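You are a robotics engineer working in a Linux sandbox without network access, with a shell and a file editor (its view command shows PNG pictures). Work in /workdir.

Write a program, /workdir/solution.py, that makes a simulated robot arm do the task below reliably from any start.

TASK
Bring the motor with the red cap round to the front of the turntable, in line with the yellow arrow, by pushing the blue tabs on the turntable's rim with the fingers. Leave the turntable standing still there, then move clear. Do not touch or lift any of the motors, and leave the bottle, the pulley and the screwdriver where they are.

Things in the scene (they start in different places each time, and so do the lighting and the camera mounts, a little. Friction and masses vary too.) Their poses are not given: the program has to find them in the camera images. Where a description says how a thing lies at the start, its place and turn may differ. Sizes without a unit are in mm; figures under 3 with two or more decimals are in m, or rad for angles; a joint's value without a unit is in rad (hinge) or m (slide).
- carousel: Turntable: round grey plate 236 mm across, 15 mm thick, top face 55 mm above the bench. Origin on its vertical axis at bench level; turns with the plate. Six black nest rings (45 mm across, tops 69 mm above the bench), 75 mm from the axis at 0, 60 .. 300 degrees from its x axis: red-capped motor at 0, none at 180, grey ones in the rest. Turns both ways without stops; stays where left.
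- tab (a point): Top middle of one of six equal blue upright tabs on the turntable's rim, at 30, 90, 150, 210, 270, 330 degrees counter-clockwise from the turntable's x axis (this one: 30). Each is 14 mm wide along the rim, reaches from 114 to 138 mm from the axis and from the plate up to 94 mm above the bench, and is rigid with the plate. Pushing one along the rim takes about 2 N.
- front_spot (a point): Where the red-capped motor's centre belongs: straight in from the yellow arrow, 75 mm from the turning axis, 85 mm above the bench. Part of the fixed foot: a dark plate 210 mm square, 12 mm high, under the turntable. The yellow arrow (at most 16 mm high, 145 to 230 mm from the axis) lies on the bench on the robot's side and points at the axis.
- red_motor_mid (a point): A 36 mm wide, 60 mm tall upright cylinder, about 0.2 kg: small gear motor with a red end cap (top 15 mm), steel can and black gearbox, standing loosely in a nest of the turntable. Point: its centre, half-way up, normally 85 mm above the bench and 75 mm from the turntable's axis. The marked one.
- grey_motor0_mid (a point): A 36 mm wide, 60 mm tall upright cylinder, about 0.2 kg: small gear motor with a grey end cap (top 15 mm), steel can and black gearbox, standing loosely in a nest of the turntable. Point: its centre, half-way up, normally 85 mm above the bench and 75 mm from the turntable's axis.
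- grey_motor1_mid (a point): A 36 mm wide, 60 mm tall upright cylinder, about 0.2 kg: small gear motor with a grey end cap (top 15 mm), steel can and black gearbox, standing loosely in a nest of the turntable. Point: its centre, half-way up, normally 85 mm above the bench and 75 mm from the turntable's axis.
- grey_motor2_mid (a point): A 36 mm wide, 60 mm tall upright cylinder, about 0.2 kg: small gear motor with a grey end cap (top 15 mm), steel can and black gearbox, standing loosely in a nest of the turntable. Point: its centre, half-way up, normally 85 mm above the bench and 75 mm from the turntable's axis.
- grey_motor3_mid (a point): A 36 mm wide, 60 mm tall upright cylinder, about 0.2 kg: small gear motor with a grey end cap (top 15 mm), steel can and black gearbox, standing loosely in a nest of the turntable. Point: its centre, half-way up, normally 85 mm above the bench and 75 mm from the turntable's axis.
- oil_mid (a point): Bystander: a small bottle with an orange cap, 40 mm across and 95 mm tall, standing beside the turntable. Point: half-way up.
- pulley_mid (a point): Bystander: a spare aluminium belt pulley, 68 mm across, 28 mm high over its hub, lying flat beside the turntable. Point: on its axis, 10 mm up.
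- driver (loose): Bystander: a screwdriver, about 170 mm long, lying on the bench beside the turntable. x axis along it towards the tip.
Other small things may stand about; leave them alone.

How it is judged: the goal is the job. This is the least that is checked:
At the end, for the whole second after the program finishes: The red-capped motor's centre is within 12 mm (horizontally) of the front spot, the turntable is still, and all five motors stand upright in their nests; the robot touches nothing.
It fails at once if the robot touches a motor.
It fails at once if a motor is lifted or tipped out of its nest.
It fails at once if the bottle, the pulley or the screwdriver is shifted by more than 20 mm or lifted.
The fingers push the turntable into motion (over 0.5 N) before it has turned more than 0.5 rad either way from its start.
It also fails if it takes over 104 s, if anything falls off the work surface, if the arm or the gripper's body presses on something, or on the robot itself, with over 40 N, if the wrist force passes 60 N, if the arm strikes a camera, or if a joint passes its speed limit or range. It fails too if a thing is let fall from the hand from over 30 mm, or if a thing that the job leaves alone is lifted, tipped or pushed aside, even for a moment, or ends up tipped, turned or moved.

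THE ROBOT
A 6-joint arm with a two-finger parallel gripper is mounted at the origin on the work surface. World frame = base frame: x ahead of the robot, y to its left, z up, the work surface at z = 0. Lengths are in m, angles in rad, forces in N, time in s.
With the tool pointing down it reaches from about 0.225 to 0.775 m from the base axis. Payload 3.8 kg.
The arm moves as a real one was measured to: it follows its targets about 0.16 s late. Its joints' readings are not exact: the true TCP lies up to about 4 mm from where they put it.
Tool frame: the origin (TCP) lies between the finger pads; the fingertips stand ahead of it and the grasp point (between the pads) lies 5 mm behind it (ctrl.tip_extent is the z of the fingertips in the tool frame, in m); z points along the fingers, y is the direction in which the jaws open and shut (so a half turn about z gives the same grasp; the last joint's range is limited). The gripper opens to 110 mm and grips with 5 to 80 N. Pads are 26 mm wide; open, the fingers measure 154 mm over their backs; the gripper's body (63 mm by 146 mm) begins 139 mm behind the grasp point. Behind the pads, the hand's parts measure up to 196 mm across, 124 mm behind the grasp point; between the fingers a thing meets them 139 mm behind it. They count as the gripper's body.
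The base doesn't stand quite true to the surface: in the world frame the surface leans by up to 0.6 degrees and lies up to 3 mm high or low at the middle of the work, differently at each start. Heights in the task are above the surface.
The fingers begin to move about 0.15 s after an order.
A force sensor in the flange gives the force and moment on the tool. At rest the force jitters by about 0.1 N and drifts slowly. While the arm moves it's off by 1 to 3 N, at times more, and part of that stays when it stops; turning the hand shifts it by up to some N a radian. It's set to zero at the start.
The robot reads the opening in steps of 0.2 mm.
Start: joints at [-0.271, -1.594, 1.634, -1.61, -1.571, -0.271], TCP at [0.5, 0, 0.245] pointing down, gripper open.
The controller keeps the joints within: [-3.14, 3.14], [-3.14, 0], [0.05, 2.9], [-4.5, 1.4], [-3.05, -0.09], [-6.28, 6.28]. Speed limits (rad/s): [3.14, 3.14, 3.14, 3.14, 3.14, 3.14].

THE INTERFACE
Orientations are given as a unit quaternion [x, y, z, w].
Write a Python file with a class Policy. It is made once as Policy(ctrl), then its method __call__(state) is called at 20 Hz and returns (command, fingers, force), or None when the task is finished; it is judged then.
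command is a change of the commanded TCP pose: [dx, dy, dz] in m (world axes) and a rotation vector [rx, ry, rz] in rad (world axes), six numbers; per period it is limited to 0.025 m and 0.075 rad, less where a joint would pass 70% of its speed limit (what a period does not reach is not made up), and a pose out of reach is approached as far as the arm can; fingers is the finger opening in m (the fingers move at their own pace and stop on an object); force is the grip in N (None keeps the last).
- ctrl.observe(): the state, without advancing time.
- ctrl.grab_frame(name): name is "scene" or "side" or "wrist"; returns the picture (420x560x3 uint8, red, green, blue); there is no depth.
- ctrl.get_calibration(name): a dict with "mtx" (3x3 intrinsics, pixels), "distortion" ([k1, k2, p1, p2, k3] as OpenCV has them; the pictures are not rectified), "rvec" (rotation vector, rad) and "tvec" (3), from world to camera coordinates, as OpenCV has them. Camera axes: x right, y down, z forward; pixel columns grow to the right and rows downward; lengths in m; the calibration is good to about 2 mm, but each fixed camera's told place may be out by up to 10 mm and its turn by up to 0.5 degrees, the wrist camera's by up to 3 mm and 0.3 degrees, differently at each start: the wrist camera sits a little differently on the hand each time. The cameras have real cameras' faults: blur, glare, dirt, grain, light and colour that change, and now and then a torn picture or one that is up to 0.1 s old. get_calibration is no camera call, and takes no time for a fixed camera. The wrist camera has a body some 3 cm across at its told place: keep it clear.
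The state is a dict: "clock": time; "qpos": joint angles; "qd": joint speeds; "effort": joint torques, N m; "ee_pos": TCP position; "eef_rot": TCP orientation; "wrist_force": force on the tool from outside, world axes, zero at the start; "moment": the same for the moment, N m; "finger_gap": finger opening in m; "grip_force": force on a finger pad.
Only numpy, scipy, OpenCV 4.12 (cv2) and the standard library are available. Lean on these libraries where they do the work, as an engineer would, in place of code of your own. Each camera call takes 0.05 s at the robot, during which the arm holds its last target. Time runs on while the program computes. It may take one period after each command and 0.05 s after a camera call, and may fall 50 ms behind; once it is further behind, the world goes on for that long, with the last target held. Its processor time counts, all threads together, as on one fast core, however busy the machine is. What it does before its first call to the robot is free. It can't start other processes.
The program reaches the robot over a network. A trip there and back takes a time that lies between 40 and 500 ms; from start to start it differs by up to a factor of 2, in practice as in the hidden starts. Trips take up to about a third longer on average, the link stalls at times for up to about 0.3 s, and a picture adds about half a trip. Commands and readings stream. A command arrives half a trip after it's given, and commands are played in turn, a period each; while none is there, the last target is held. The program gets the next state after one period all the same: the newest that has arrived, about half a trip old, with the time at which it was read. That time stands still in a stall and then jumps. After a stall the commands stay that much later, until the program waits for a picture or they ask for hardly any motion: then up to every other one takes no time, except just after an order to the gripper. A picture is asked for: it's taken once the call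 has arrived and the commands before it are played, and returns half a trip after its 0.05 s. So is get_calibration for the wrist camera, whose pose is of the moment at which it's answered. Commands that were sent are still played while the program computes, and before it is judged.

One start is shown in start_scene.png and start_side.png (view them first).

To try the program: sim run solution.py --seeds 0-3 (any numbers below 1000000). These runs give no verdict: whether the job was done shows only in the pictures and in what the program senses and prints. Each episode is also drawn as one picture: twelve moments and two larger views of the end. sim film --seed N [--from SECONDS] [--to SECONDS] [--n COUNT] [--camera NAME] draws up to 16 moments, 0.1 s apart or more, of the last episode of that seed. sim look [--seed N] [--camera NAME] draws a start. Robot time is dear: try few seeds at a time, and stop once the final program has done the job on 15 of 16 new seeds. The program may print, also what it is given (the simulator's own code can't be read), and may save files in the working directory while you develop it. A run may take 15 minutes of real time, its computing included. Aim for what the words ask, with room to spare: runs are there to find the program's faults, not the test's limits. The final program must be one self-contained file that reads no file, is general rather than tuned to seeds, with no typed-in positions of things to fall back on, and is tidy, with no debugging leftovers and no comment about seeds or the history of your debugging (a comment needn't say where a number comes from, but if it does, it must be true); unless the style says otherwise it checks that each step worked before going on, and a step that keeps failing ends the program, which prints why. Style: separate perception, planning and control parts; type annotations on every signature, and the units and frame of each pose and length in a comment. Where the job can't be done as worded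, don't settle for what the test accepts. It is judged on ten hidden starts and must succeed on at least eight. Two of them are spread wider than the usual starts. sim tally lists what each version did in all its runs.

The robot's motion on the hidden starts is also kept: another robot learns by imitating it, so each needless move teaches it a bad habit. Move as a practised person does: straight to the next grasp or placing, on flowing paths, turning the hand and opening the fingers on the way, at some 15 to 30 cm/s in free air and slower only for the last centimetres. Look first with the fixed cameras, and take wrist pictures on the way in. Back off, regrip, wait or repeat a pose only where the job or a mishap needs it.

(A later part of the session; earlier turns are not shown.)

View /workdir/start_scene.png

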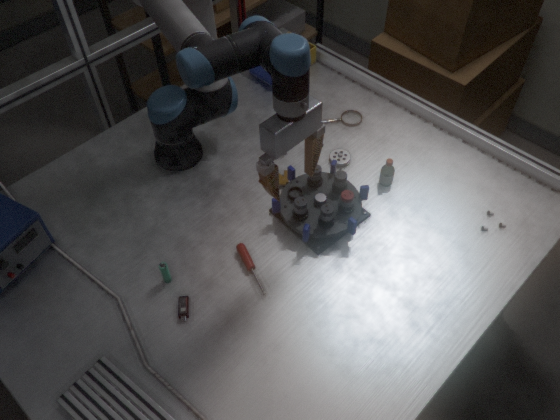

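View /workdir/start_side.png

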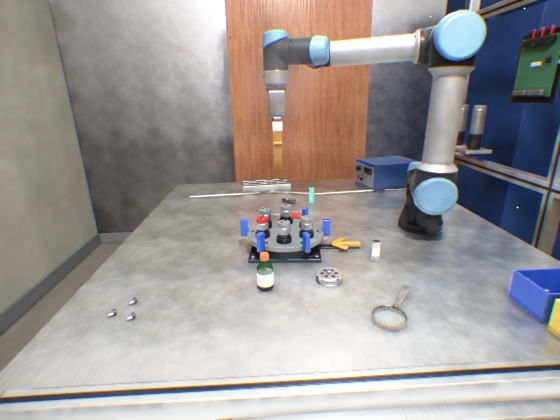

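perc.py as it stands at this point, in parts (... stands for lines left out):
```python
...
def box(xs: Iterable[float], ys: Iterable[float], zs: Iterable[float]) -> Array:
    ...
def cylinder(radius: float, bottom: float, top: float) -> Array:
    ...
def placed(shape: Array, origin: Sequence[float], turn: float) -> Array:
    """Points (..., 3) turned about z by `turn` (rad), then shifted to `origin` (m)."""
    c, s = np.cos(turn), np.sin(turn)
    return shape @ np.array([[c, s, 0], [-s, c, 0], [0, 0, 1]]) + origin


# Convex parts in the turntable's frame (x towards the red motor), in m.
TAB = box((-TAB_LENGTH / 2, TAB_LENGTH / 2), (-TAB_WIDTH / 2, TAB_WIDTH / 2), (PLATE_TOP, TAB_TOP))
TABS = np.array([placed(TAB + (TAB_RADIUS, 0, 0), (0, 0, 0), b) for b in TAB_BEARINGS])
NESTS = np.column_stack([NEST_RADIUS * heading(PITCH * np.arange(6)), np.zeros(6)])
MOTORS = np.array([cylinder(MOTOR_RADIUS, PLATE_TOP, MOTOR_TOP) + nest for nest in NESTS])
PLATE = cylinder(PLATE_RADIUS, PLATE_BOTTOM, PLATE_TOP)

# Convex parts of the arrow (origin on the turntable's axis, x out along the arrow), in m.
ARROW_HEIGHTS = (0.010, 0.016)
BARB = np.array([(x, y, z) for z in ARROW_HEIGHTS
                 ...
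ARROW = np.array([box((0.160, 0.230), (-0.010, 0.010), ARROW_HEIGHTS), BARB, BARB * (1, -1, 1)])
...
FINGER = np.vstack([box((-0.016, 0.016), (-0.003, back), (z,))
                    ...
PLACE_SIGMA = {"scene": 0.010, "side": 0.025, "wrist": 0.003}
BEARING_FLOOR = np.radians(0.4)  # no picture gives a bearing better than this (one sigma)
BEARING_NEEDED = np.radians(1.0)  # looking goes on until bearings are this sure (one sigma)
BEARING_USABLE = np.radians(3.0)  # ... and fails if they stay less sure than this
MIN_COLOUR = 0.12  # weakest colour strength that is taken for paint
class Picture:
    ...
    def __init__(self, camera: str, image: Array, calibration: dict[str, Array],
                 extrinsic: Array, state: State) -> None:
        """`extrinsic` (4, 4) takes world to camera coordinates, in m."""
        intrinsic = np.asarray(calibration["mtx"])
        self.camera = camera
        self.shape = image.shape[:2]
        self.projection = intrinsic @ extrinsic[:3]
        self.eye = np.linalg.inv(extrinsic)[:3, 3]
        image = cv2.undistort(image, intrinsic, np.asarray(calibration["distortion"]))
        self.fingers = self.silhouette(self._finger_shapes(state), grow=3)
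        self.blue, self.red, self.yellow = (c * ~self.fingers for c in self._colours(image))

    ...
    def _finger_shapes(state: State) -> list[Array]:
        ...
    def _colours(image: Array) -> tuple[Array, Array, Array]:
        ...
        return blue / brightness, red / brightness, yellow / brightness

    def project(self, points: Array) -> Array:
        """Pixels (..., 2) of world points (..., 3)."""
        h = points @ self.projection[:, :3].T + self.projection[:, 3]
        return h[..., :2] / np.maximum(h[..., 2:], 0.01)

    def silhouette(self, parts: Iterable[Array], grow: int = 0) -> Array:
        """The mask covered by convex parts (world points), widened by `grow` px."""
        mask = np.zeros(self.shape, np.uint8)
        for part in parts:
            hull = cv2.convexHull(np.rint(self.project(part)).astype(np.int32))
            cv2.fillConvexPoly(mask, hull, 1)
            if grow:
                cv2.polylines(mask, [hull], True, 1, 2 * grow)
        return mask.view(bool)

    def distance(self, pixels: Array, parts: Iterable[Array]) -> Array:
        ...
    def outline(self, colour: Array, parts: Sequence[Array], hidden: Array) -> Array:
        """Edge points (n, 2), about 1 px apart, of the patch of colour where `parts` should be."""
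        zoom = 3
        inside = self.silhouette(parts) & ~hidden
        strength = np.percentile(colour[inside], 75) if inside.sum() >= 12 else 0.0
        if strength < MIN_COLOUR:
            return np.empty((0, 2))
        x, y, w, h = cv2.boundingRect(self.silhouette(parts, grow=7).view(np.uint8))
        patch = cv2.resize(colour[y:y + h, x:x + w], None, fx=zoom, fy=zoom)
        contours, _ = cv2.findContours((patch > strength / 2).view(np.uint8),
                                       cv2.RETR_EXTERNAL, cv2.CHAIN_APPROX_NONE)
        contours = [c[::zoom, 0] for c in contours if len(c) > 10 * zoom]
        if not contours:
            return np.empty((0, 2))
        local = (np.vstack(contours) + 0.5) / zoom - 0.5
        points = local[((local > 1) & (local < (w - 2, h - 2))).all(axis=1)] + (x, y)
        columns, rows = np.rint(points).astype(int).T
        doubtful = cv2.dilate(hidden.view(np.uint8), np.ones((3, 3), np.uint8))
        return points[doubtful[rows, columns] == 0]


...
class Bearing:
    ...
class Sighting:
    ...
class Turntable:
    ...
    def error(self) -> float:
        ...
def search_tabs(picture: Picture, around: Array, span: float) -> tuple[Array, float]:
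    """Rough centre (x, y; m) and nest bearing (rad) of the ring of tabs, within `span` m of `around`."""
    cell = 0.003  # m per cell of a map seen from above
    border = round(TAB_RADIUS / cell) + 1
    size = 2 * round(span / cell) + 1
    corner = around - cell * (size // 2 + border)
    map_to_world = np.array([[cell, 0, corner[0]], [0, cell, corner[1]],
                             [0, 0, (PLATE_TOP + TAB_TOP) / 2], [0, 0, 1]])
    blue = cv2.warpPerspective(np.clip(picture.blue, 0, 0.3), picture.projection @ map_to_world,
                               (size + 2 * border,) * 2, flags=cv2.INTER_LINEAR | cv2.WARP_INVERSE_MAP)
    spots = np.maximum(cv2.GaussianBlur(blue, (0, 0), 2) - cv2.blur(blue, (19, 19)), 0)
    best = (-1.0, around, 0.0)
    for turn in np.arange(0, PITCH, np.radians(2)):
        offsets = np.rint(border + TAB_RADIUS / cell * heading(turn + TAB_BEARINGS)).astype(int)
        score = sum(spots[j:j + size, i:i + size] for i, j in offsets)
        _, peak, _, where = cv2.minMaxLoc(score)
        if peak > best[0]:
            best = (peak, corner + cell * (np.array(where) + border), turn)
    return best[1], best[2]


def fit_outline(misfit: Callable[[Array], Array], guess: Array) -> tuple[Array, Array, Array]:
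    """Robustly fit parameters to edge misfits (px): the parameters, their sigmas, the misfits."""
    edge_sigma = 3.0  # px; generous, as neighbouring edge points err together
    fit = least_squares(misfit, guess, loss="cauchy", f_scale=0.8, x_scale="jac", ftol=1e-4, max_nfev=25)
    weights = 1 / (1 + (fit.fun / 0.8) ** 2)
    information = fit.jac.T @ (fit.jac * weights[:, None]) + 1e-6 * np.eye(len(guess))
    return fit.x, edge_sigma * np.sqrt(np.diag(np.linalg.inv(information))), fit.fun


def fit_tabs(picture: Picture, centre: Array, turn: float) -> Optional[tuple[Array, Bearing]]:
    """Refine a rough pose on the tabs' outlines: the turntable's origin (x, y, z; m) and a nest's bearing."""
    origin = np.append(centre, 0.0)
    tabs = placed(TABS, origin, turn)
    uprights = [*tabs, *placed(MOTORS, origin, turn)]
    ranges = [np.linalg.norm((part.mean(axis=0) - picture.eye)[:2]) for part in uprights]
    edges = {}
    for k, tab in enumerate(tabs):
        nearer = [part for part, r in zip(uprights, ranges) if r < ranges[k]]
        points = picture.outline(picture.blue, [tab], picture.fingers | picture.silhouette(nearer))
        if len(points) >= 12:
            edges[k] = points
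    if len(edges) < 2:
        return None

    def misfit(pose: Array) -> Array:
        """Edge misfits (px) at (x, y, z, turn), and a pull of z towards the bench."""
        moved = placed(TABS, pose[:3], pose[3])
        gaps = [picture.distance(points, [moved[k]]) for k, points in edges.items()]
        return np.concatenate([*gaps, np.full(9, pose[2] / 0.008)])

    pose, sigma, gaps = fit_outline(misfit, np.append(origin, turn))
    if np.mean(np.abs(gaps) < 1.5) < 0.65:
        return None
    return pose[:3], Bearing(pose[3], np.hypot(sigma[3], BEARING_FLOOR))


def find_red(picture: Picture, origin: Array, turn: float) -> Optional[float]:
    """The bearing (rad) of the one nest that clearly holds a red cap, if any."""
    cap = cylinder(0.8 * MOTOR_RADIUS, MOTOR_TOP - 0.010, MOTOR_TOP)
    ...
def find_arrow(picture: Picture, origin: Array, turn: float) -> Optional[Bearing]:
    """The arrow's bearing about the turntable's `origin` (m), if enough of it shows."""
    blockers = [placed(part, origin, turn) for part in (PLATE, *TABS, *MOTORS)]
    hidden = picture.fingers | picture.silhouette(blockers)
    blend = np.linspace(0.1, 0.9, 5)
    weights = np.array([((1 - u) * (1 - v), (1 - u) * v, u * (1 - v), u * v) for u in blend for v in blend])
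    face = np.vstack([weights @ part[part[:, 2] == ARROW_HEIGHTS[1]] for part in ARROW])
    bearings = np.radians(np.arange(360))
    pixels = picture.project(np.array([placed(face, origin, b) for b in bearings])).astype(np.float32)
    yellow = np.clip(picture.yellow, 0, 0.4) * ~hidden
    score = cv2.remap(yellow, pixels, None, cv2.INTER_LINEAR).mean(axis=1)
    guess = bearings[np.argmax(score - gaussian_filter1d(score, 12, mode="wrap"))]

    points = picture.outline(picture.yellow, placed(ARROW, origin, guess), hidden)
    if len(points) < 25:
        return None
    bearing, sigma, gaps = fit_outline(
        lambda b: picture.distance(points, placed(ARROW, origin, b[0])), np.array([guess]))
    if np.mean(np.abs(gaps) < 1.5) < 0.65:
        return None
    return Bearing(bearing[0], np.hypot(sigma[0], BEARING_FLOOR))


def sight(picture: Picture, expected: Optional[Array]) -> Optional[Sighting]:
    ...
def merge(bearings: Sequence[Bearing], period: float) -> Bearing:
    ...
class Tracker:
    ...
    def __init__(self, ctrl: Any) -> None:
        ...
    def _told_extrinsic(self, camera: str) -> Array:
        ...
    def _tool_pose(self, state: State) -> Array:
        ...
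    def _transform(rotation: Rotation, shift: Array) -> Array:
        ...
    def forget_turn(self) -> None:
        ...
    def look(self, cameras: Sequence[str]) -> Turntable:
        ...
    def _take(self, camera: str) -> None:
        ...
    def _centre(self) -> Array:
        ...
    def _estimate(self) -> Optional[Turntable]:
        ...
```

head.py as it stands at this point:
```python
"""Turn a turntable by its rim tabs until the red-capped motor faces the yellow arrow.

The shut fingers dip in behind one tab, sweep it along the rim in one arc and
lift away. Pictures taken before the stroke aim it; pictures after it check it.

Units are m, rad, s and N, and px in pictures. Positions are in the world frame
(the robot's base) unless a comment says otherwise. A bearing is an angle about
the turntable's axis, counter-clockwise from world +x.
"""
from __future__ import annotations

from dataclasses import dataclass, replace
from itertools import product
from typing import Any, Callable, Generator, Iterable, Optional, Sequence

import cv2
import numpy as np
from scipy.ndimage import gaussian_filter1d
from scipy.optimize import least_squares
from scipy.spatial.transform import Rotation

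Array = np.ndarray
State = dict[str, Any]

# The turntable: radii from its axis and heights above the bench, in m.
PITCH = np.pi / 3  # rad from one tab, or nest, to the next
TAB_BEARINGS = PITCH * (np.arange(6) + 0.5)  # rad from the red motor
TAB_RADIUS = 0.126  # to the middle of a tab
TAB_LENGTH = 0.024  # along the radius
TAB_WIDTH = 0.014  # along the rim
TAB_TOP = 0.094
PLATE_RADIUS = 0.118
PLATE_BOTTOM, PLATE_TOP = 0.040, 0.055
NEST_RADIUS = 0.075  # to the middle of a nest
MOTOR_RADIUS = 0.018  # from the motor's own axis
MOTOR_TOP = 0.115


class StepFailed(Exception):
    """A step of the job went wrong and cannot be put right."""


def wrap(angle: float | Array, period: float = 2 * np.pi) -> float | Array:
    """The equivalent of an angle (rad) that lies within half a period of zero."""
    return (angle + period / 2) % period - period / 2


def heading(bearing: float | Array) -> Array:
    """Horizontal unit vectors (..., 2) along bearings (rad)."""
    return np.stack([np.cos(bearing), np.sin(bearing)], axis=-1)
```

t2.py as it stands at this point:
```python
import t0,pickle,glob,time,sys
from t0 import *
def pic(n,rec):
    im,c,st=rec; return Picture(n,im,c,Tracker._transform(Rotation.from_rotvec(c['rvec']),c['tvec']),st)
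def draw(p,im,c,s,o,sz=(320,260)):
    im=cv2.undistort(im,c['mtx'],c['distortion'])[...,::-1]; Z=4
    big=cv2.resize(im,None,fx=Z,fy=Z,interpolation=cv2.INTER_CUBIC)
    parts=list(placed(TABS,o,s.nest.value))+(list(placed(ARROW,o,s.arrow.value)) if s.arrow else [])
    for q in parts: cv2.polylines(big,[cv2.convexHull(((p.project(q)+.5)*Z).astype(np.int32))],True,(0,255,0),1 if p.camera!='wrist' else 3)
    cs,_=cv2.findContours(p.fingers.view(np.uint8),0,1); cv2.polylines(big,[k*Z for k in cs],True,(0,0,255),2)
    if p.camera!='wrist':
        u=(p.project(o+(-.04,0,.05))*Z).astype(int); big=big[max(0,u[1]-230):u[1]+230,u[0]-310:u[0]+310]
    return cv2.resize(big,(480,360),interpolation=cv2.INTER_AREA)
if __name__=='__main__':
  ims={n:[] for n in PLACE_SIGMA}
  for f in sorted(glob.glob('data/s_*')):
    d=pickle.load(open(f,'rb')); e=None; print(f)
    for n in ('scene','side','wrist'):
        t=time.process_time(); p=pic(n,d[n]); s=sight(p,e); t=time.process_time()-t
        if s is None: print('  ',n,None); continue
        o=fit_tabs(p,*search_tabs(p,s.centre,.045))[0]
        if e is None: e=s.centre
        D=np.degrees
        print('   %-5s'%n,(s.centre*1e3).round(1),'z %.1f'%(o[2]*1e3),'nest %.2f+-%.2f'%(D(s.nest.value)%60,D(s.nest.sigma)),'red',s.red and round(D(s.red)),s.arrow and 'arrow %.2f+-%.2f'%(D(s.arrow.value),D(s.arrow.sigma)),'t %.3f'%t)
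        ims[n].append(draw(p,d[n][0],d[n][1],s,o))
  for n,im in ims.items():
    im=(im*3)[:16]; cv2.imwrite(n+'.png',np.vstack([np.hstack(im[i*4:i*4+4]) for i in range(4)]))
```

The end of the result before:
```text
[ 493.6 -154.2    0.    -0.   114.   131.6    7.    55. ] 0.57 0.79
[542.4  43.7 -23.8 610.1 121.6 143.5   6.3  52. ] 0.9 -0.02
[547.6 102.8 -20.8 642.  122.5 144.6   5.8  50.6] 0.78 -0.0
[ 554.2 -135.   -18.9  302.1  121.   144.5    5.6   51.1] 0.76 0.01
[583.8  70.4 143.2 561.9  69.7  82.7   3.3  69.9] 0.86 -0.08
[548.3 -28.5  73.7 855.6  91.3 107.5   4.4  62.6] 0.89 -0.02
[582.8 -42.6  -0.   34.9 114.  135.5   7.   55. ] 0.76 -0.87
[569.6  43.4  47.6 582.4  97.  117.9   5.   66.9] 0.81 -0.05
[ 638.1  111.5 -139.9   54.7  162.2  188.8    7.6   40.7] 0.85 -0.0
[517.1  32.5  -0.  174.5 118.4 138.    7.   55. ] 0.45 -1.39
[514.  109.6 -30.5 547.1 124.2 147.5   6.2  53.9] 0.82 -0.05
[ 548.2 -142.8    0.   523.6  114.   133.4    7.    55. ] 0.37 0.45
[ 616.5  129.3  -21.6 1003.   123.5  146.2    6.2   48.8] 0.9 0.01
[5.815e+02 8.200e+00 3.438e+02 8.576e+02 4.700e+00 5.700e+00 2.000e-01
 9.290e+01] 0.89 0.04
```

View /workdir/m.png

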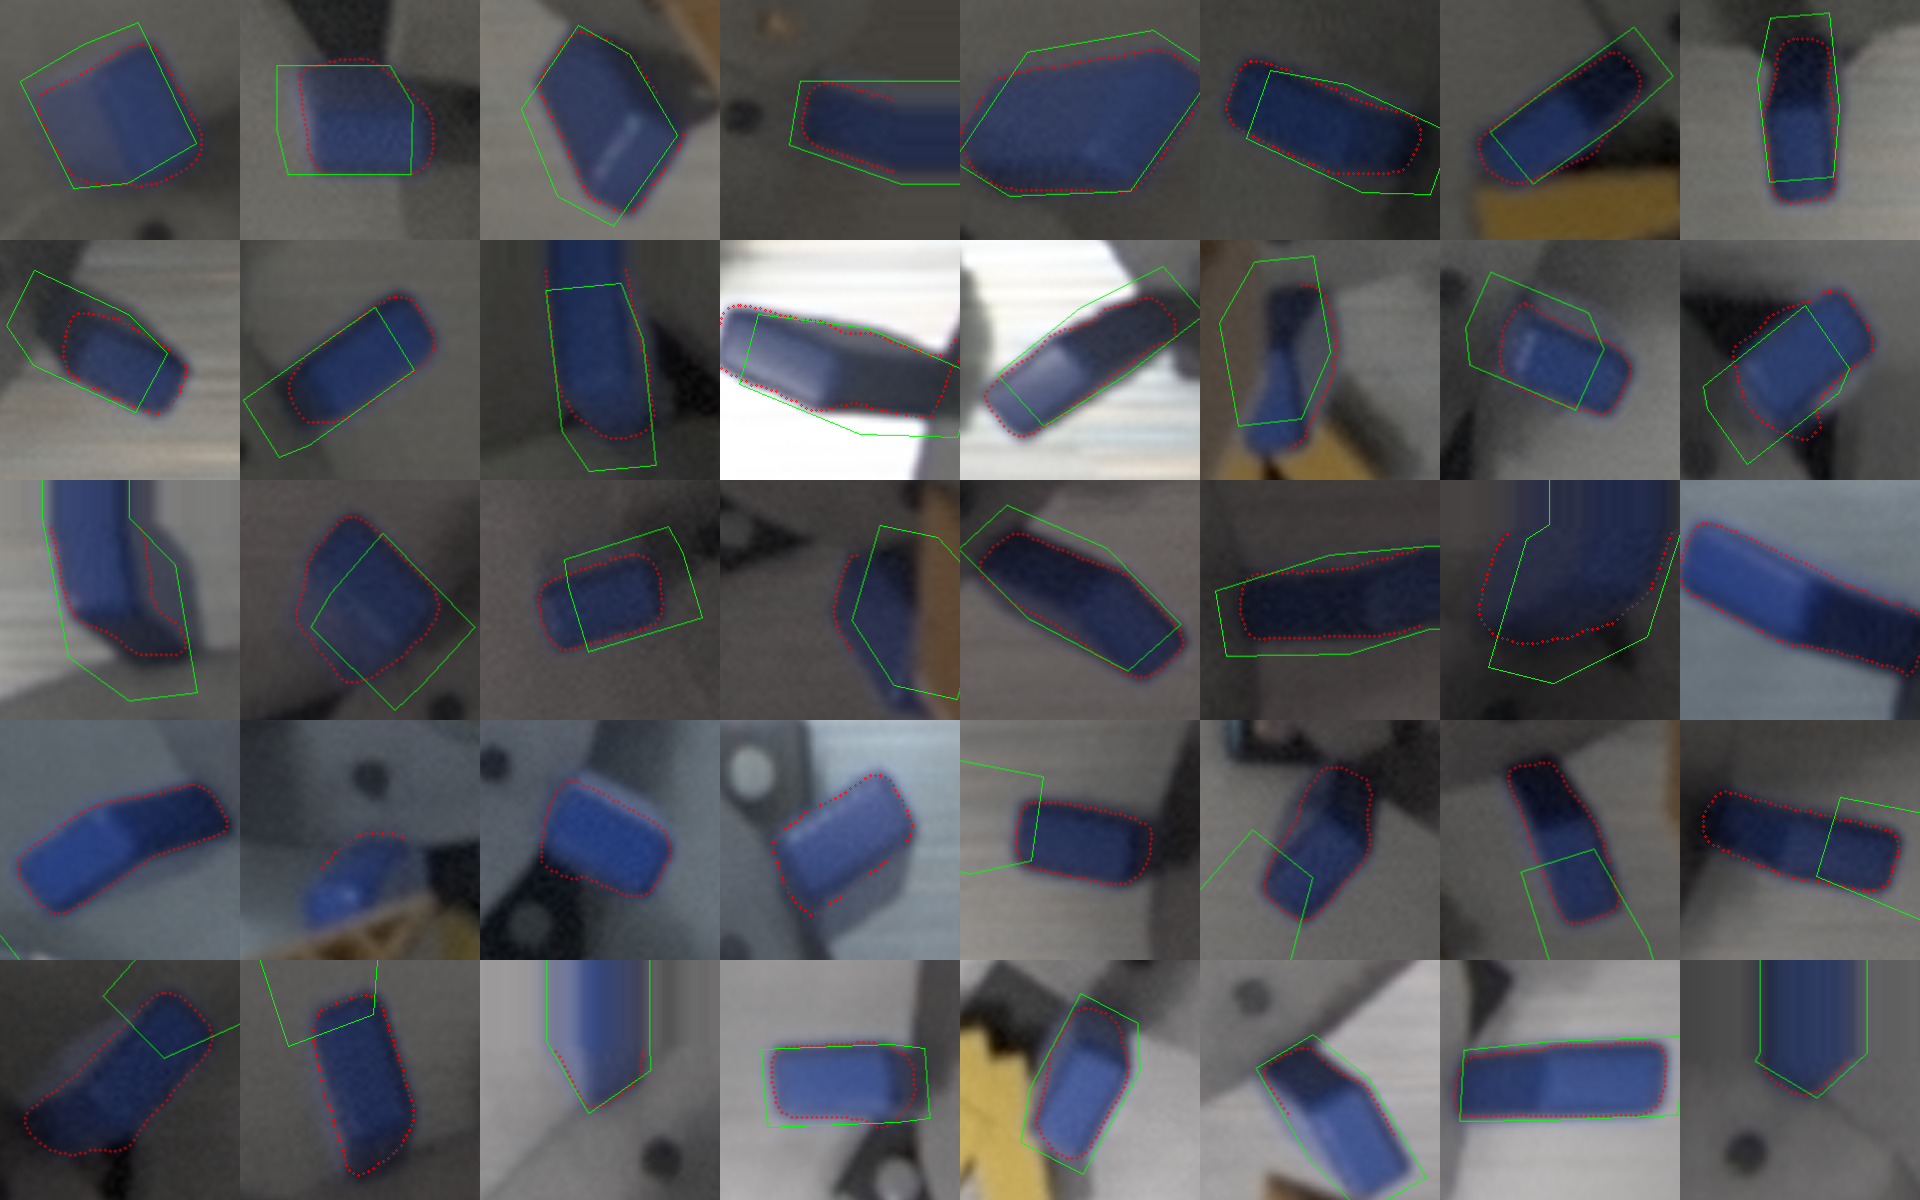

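```bash
cd /workdir; python3 - <<'E'
s=open('perc.py').read()
a=s.index('def fit_outline'); b=s.index('def fit_tabs')
s=s[:a]+'''def fit_outline(misfit: Callable[[Array], Array], guess: Array, pixel: float) -> Optional[tuple[Array, Array]]:
    """Robustly fit parameters to edge misfits (px): their values and sigmas, or None for a bad fit.

    `pixel` is the width (m) that one pixel covers. Blur makes a patch of colour swell
    or shrink evenly, so that amount is fitted too.
    """
    scatter = np.hypot(0.5, 0.0005 / pixel)  # px, of a good edge point
    fit = least_squares(lambda p: np.append(misfit(p[:-1]) - p[-1], np.full(9, p[-1] / 2)),
                        np.append(guess, 0.0), loss="soft_l1", f_scale=scatter,
                        x_scale="jac", ftol=1e-3, max_nfev=25)
    if np.mean(np.abs(fit.fun) < 2.5 * scatter) < 0.7:
        return None
    covariance = np.linalg.inv(fit.jac.T @ fit.jac + 1e-6 * np.eye(len(fit.x)))
    # Neighbouring edge points err together, so they count for less than their number.
    return fit.x[:-1], 4 * scatter * np.sqrt(np.diag(covariance))[:-1]


'''+s[b:]
s=s.replace('''    pose, sigma, gaps = fit_outline(misfit, np.append(origin, turn))
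    if np.mean(np.abs(gaps) < 1.5) < 0.65:
        return None
''','''    fit = fit_outline(misfit, np.append(origin, turn), picture.pixel_width(origin))
    if fit is None:
        return None
    pose, sigma = fit
''')
s=s.replace('''    bearing, sigma, gaps = fit_outline(
        lambda b: picture.distance(points, placed(ARROW, origin, b[0])), np.array([guess]))
    if np.mean(np.abs(gaps) < 1.5) < 0.65:
        return None
''','''    fit = fit_outline(lambda b: picture.distance(points, placed(ARROW, origin, b[0])),
                      np.array([guess]), picture.pixel_width(origin))
    if fit is None:
        return None
    bearing, sigma = fit
''')
s=s.replace('''    def silhouette(''','''    def pixel_width(self, point: Array) -> float:
        """The width (m) that one pixel covers at a world point."""
        return float(np.linalg.norm(point - self.eye) / self.focal_length)

    def silhouette(''')
s=s.replace('''        self.projection = intr''','''        self.focal_length = intrinsic[0, 0]  # px
        self.projection = intr''')
s=s.replace("patch > strength / 2","patch > 0.45 * strength").replace("(PLATE_TOP, TAB_TOP))\nTABS","(TAB_BOTTOM, TAB_TOP))\nTABS").replace("(PLATE_TOP + TAB_TOP) / 2","(TAB_BOTTOM + TAB_TOP) / 2")
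open('perc.py','w').write(s)
s=open('head.py').read().replace("TAB_TOP = 0.094","TAB_BOTTOM, TAB_TOP = 0.050, 0.094");open('head.py','w').write(s)
E
cat head.py perc.py > t0.py; OMP_NUM_THREADS=1 python3 t2.py
```

View /workdir/wrist.png

View /workdir/scene.png

View /workdir/side.png

```text
data/s_038e273a.pkl
   scene [ 491.9 -149.6] z -2.5 nest 59.38+-0.51 red 179 arrow 123.95+-0.56 t 0.164
Traceback (most recent call last):
  File "/workdir/t2.py", line 21, in <module>
    o=fit_tabs(p,*search_tabs(p,s.centre,.045))[0]
      ~~~~~~~~~~~~~~~~~~~~~~~~~~~~~~~~~~~~~~~~~^^^
TypeError: 'NoneType' object is not subscriptable
```

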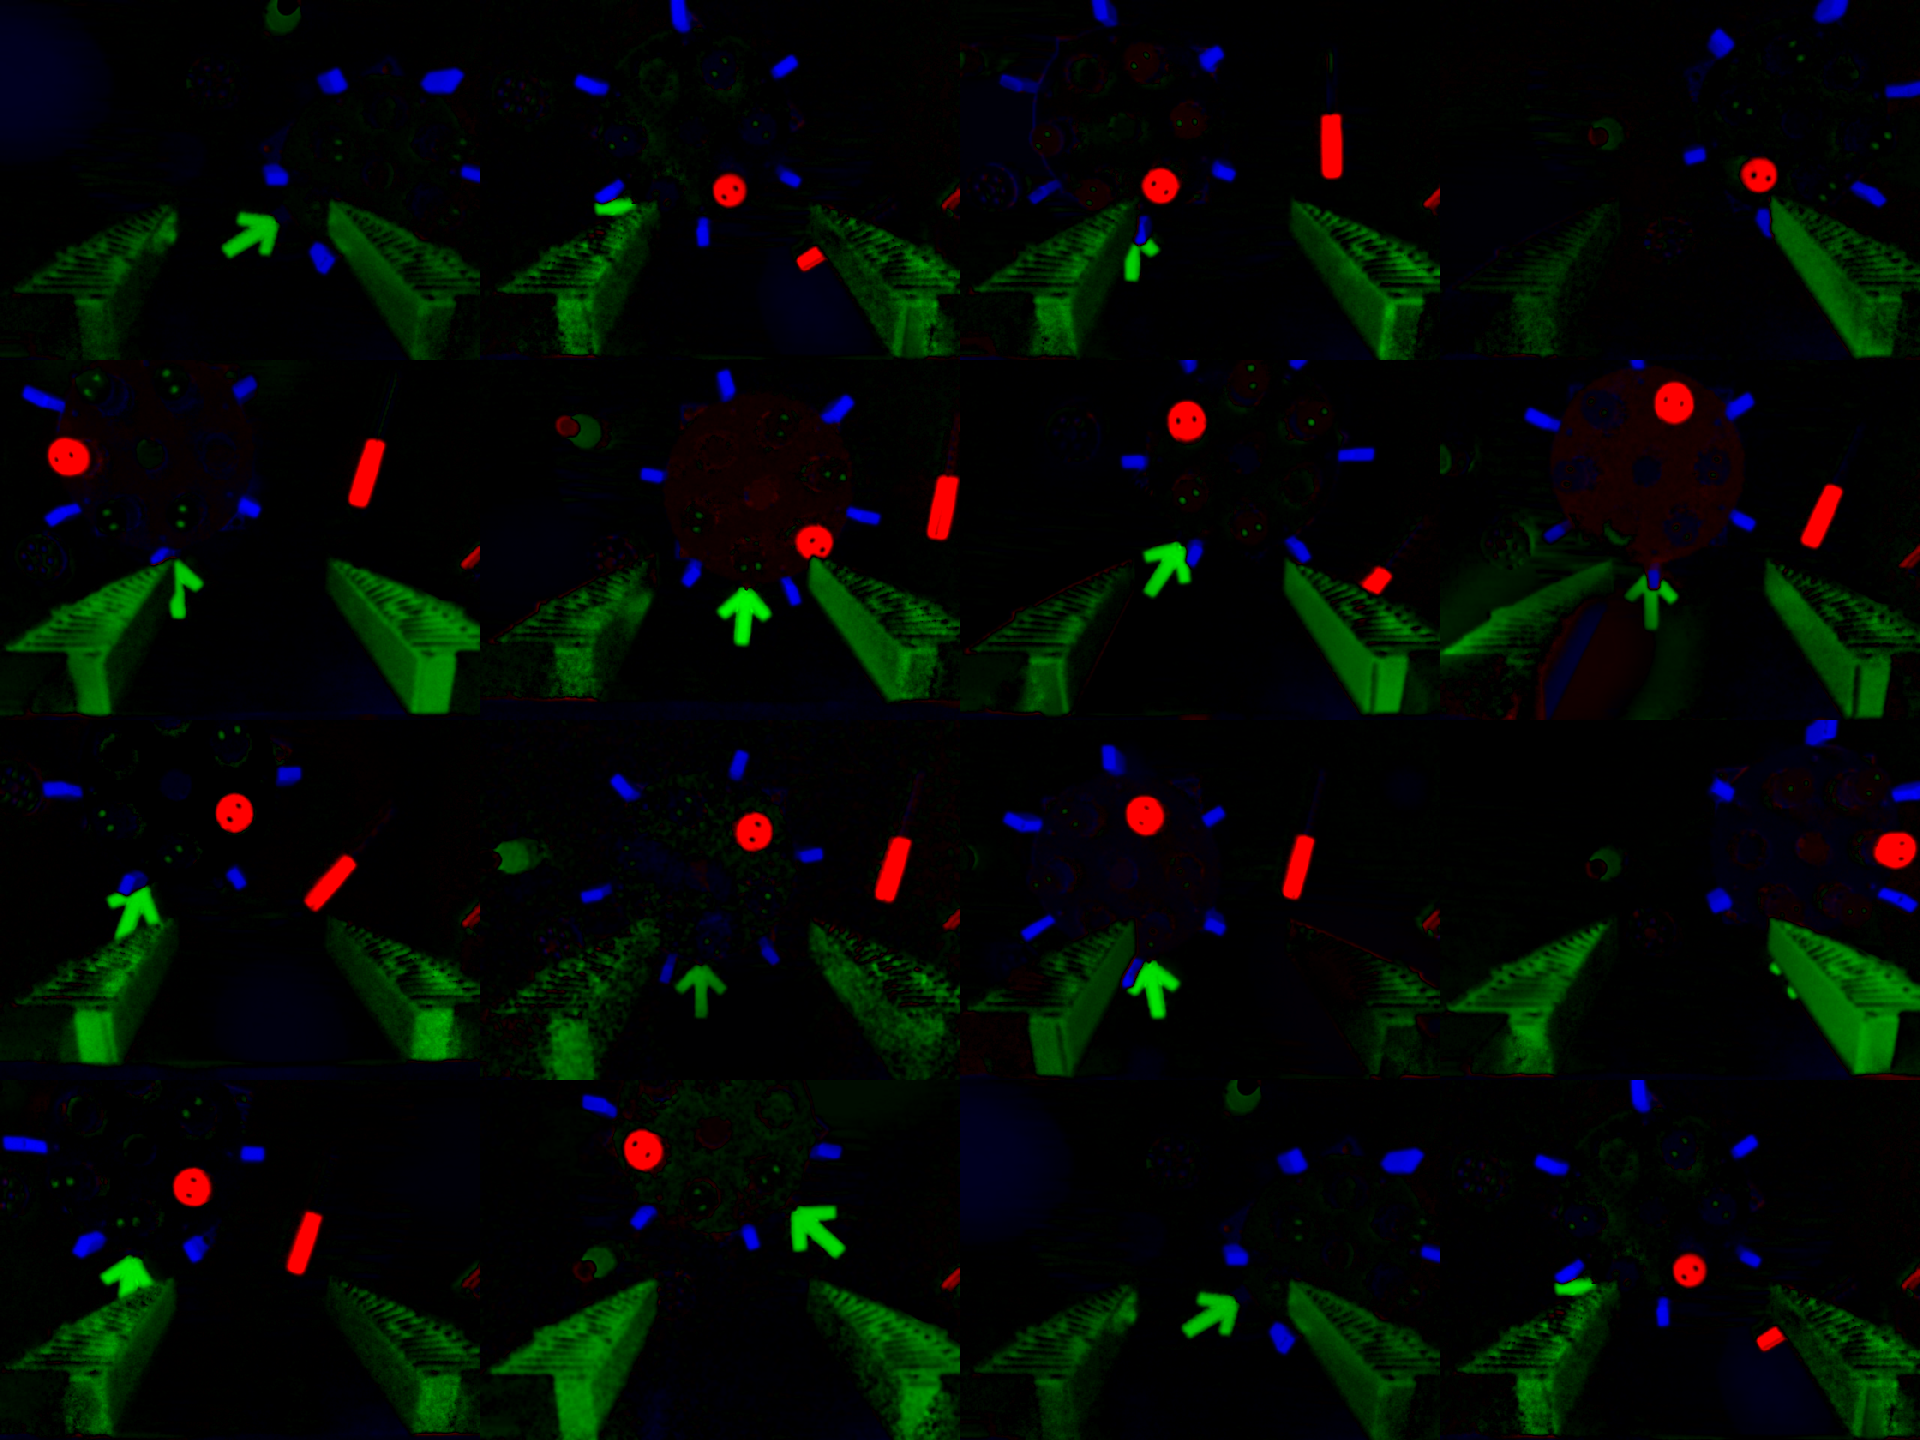

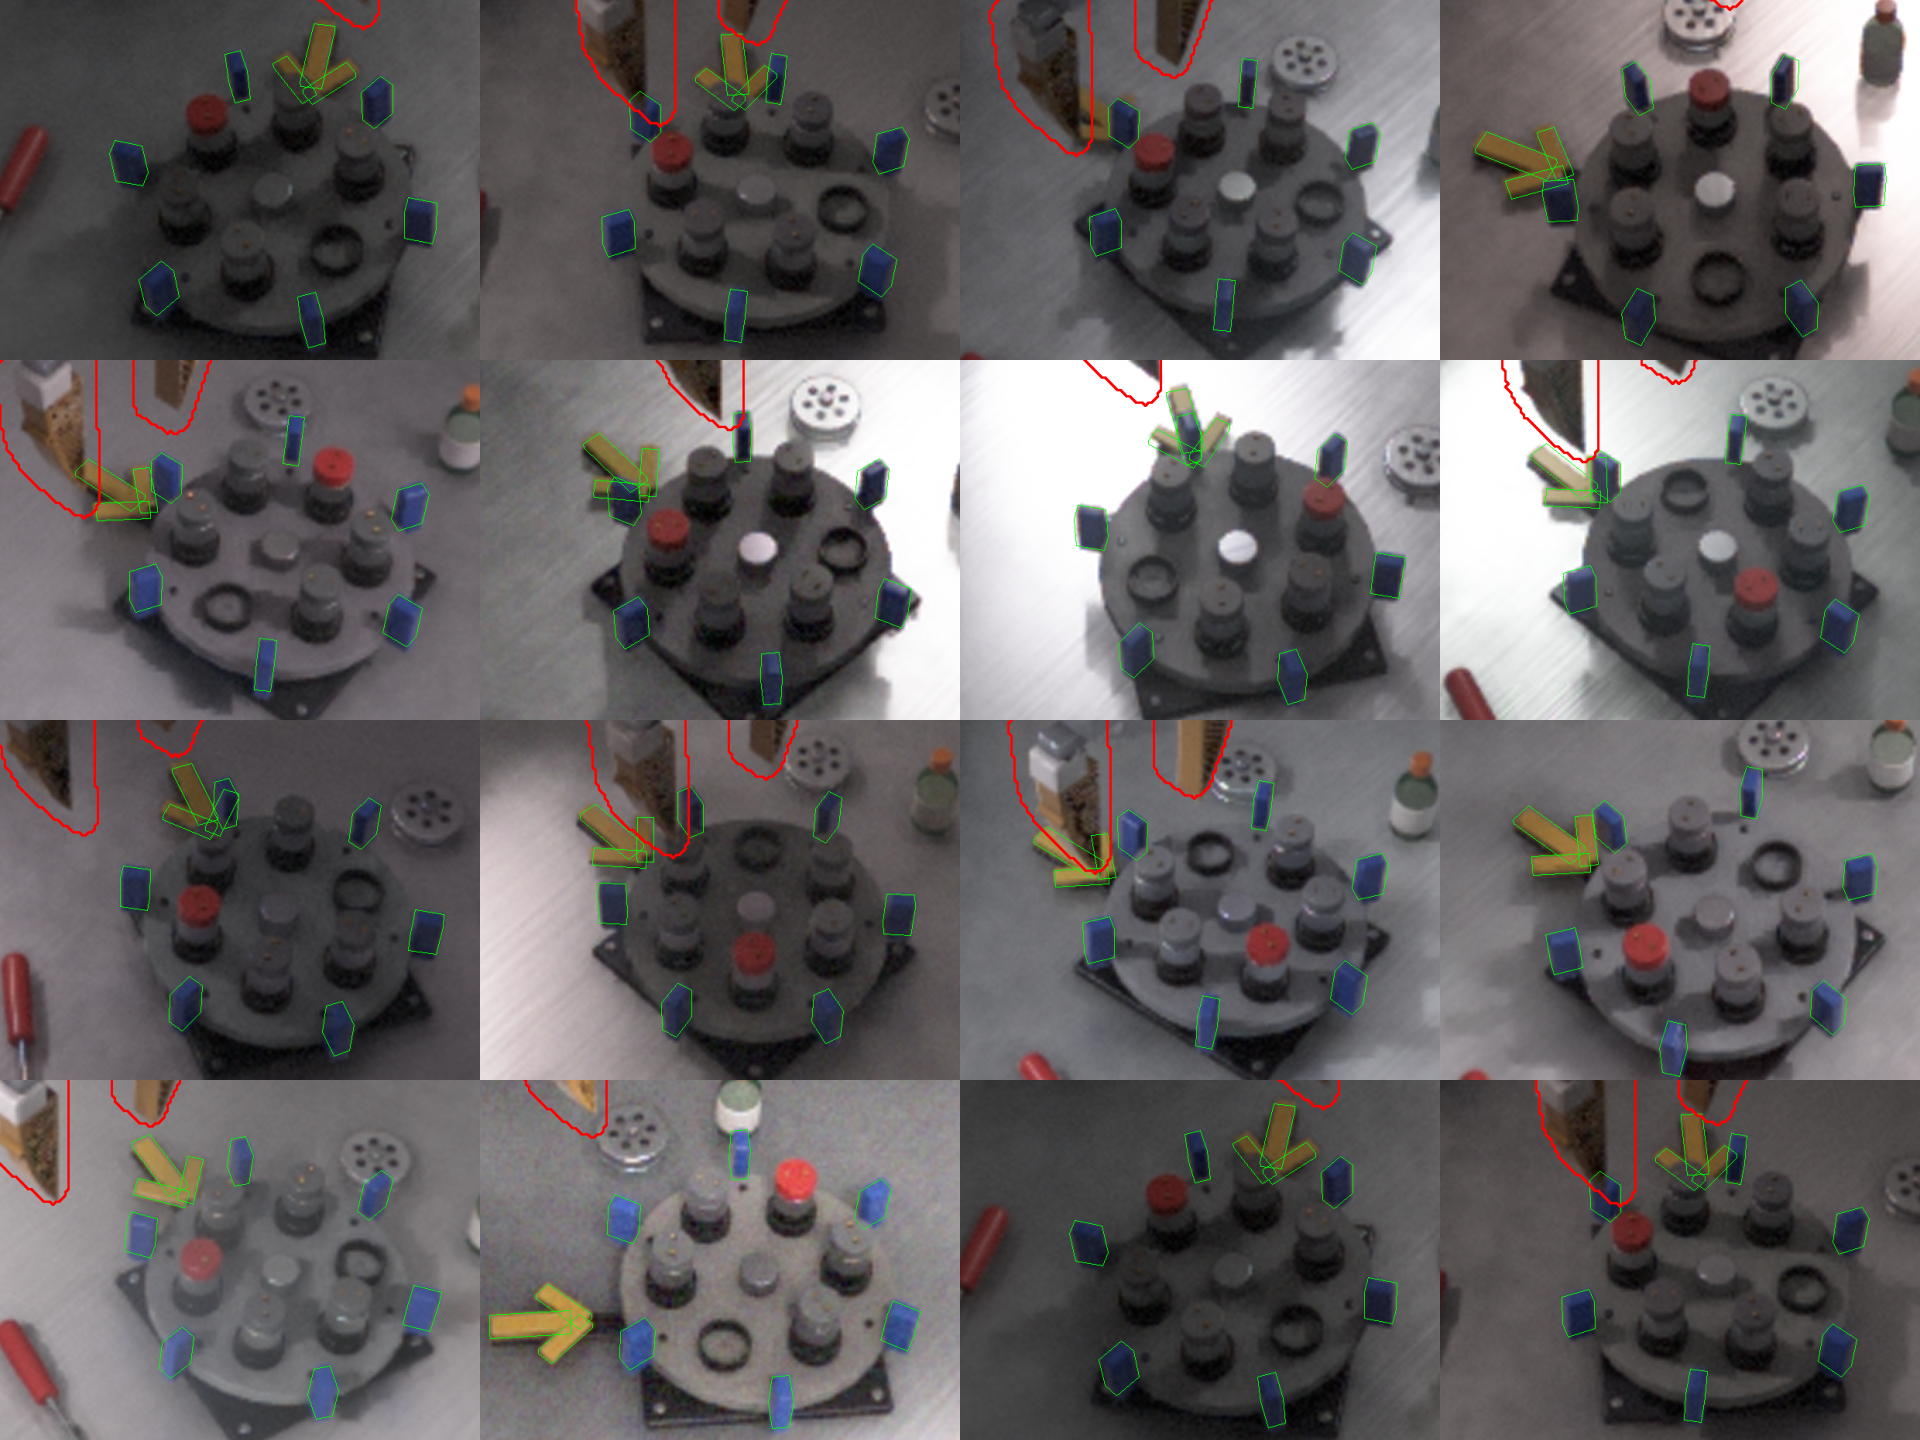

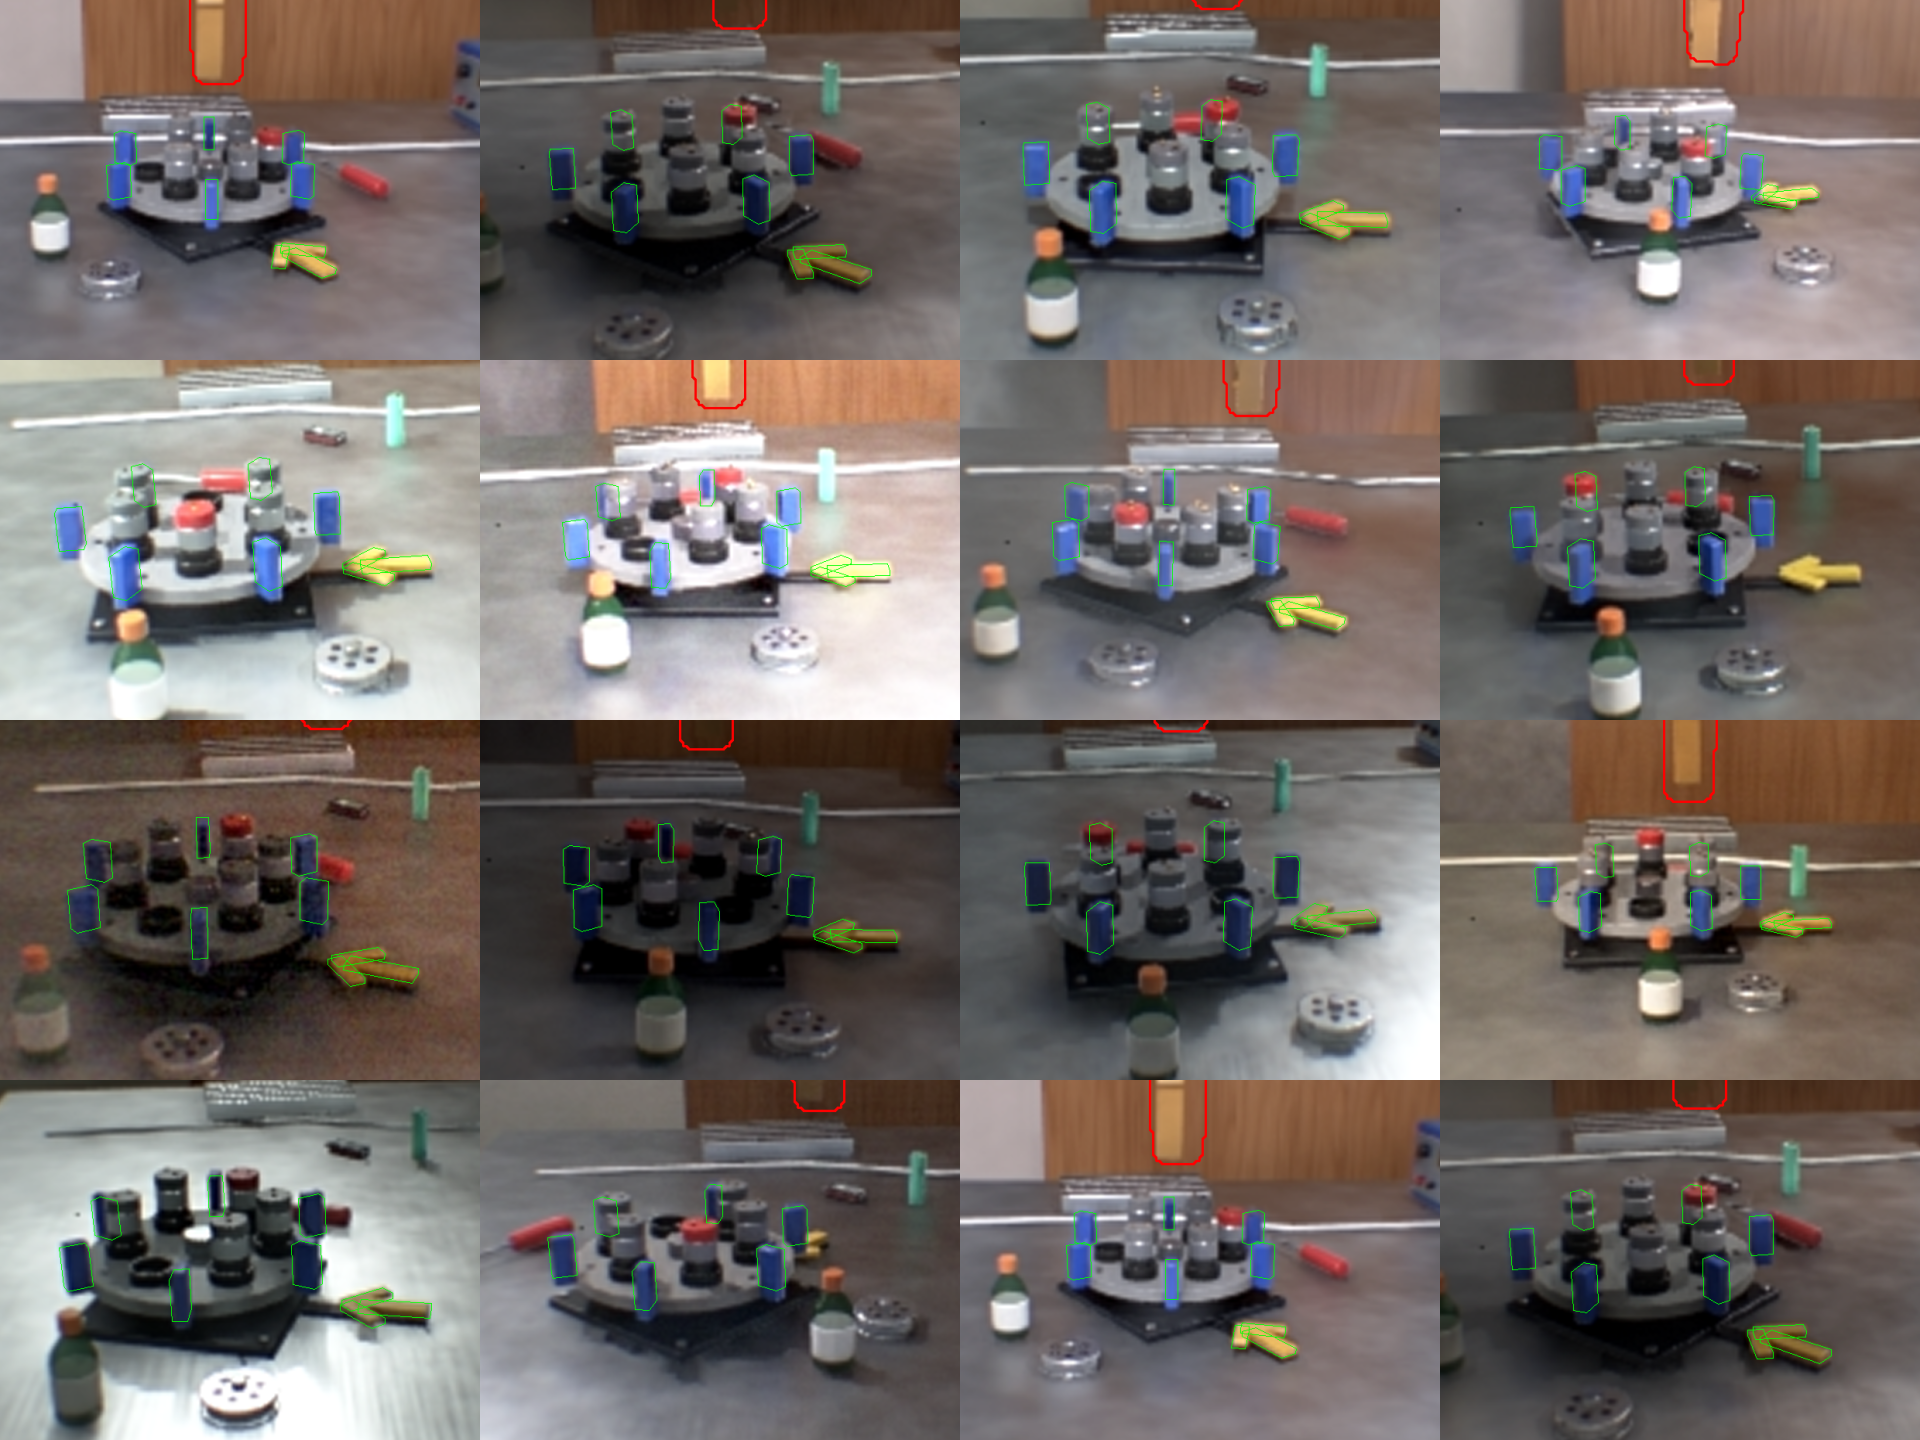

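```bash
cd /workdir; sed -i 's/^TAB_BOTTOM, TAB_TOP = 0.050, 0.094/TAB_TOP = 0.094/' head.py; sed -i 's/TAB_BOTTOM/PLATE_TOP/g' perc.py
python3 - <<'E'
s=open('t2.py').read()
s=s.replace("def pic(","""_fr=t0.find_red; last={}
def fr(p,o,t): last['o']=o; return _fr(p,o,t)
t0.find_red=fr
_ls=t0.least_squares; fits=[]
def ls(*a,**k):
    f=_ls(*a,**k); fits.append('(%.2f n%d e%d sw%.1f)'%(np.mean(abs(f.fun)<2.5*k['f_scale']),len(f.fun),f.nfev,f.x[-1])); return f
t0.least_squares=ls
def pic(""").replace("o=fit_tabs(p,*search_tabs(p,s.centre,.045))[0]","o=last['o']").replace("t=time.process_time(); p","fits.clear(); t=time.process_time(); p").replace("n,None)","n,None,*fits)").replace("'t %.3f'%t)","'t %.3f'%t,*fits)")
open('t2.py','w').write(s)
E
cat head.py perc.py > t0.py; OMP_NUM_THREADS=1 python3 t2.py
```

```text
data/s_038e273a.pkl
   scene [ 493.1 -150.5] z -1.8 nest 59.36+-0.52 red 179 arrow 124.05+-0.57 t 0.170 (0.89 n260 e6 sw-0.1) (0.90 n77 e3 sw0.2)
   side None (0.60 n186 e8 sw0.7)
   wrist [ 492.2 -159.2] z -5.7 nest 0.22+-0.42 red None arrow 124.77+-0.42 t 0.104 (0.81 n416 e6 sw-0.5) (0.87 n220 e3 sw0.5)
data/s_0395c3e5.pkl
   scene [543.8  30.2] z -1.8 nest 34.20+-0.53 red 214 arrow 137.53+-0.57 t 0.168 (0.88 n238 e9 sw-0.0) (1.00 n48 e5 sw0.3)
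   side  [562.   41.1] z -0.9 nest 33.69+-1.07 red 214 arrow 138.85+-0.79 t 0.104 (0.74 n194 e4 sw0.3) (0.93 n73 e5 sw0.4)
   wrist [544.1  41.9] z -5.4 nest 34.91+-0.41 red 215 None t 0.158 (0.91 n485 e9 sw-1.0)
data/s_03987bd1.pkl
   scene [556.7  96.3] z -1.4 nest 35.80+-0.55 red 216 None t 0.127 (0.84 n250 e6 sw-0.1)
   side None (0.47 n247 e4 sw1.0)
   wrist [549.4  97.6] z -0.5 nest 36.78+-0.42 red 217 arrow 175.46+-0.46 t 0.151 (0.78 n482 e8 sw-1.2) (0.88 n100 e7 sw1.6)
data/s_03a18bfe.pkl
   scene [ 551.4 -120.4] z -3.9 nest 16.03+-0.56 red 136 arrow 198.71+-0.50 t 0.143 (0.82 n238 e5 sw-0.4) (0.97 n94 e4 sw0.1)
   side  [ 563.  -113.7] z -15.4 nest 16.81+-1.11 red 137 arrow 201.32+-1.52 t 0.106 (0.74 n170 e5 sw0.4) (0.96 n49 e6 sw0.9)
   wrist [ 555.2 -127.6] z -1.7 nest 17.51+-0.43 red 138 None t 0.089 (0.79 n399 e6 sw-1.2)
data/s_03d5c0c6.pkl
   scene [588. 114.] z 2.4 nest 30.94+-0.53 red 91 arrow 179.84+-0.76 t 0.139 (0.89 n257 e7 sw0.2) (0.96 n47 e5 sw-0.2)
   side None (0.69 n220 e4 sw0.6)
   wrist [587.  111.4] z 1.8 nest 32.23+-0.42 red 92 arrow 182.09+-0.47 t 0.111 (0.82 n394 e7 sw-1.4) (0.93 n87 e7 sw1.2)
data/s_03e92d5a.pkl
   scene [538.3 -47.7] z -4.2 nest 48.50+-0.59 red 228 arrow 175.08+-0.57 t 0.111 (0.87 n235 e4 sw-0.4) (0.92 n75 e3 sw0.1)
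   side None (0.63 n231 e6 sw0.9)
   wrist [540.  -38.1] z -3.6 nest 49.02+-0.41 red 229 arrow 176.09+-0.42 t 0.169 (0.91 n503 e8 sw-1.3) (0.95 n211 e6 sw1.0)
data/s_03ed4108.pkl
   scene [593.9 -34.9] z -3.6 nest 0.61+-0.58 red 61 arrow 144.71+-0.76 t 0.144 (0.88 n233 e6 sw-0.4) (0.78 n64 e4 sw-0.2)
   side None (0.69 n186 e6 sw0.7)
   wrist [582.6 -42.2] z -3.3 nest 1.94+-0.41 red 62 arrow 146.36+-0.42 t 0.142 (0.94 n354 e8 sw-0.8) (0.97 n204 e5 sw0.3)
data/s_040a53a1.pkl
   scene [577.9  39.5] z -2.6 nest 32.35+-0.55 red 332 arrow 177.08+-0.65 t 0.163 (0.85 n245 e6 sw-0.1) (0.92 n62 e6 sw-0.9)
   side  [572.7  38.2] z -2.4 nest 32.50+-0.86 red 333 arrow 177.33+-1.00 t 0.147 (0.97 n157 e10 sw0.3) (0.96 n70 e9 sw1.2)
   wrist [568.1  49.5] z -2.9 nest 33.43+-0.41 red 333 arrow 179.12+-0.42 t 0.125 (0.86 n423 e6 sw-1.1) (0.83 n194 e4 sw-0.4)
data/s_043ec599.pkl
   scene [613.1  78.2] z 1.7 nest 2.07+-0.60 red 242 arrow 152.83+-0.59 t 0.158 (0.89 n233 e8 sw0.1) (0.81 n52 e3 sw0.2)
   side  [627.2  62.2] z -5.4 nest 2.55+-0.62 red 243 arrow 152.05+-0.97 t 0.126 (0.72 n221 e5 sw0.1) (0.79 n87 e7 sw0.5)
   wrist [621.3  82.4] z -0.1 nest 3.09+-0.42 red 243 arrow 154.34+-0.43 t 0.108 (0.85 n365 e6 sw-1.7) (0.89 n121 e7 sw0.3)
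data/s_0457c361.pkl
   scene [525.9  33. ] z 0.5 nest 9.72+-0.63 red 310 arrow 176.23+-0.66 t 0.140 (0.91 n203 e7 sw-0.1) (0.98 n58 e5 sw-0.2)
   side  [520.3  37.6] z -0.5 nest 9.71+-0.81 red 310 arrow 180.64+-1.02 t 0.125 (0.75 n243 e5 sw0.3) (1.00 n67 e7 sw0.4)
   wrist [519.3  32. ] z 5.2 nest 10.41+-0.41 red 310 arrow 177.94+-0.42 t 0.123 (0.82 n485 e6 sw-1.9) (0.96 n206 e4 sw-0.9)
data/s_04b94b35.pkl
   scene [538.1  89.5] z -6.1 nest 30.50+-0.52 red 330 arrow 185.74+-1.01 t 0.153 (0.90 n243 e6 sw-0.1) (1.00 n48 e6 sw0.2)
   side None (0.68 n214 e4 sw0.4)
   wrist [518.4 102.4] z -2.1 nest 31.31+-0.42 red 331 arrow 186.92+-0.42 t 0.131 (0.89 n439 e8 sw-1.3) (0.89 n185 e7 sw0.9)
data/s_04df54e6.pkl
   scene [ 553.4 -151.2] z -3.8 nest 29.75+-0.54 red 270 arrow 184.73+-0.52 t 0.128 (0.85 n247 e6 sw-0.1) (1.00 n83 e4 sw-0.0)
   side  [ 548.9 -140.5] z 0.8 nest 28.98+-1.16 red 269 arrow 188.07+-1.61 t 0.128 (0.82 n175 e5 sw0.5) (0.98 n61 e7 sw1.2)
   wrist [ 550.2 -145.8] z -4.3 nest 30.32+-0.42 red 270 None t 0.130 (0.78 n413 e7 sw-0.7)
data/s_05028ff5.pkl
   scene [625.6 110.5] z -4.1 nest 56.50+-0.57 red 236 arrow 163.77+-0.55 t 0.154 (0.93 n232 e6 sw0.1) (1.00 n75 e4 sw0.1)
   side None (0.64 n275 e4 sw0.4)
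   wrist [614.  121.5] z 1.2 nest 57.48+-0.41 red 237 arrow 164.84+-0.46 t 0.118 (0.91 n373 e7 sw-0.9) (0.92 n106 e5 sw0.6)
data/s_0513d43a.pkl
   scene [636.1  20. ] z 1.9 nest 48.54+-0.54 red 109 arrow 227.42+-0.50 t 0.178 (0.91 n254 e8 sw0.1) (1.00 n103 e5 sw0.2)
   side None (0.50 n255 e4 sw1.0)
   wrist [635.1  15.7] z 0.7 nest 49.13+-0.42 red 109 arrow 228.47+-0.41 t 0.122 (0.86 n348 e7 sw-1.5) (1.00 n246 e6 sw0.5)
```

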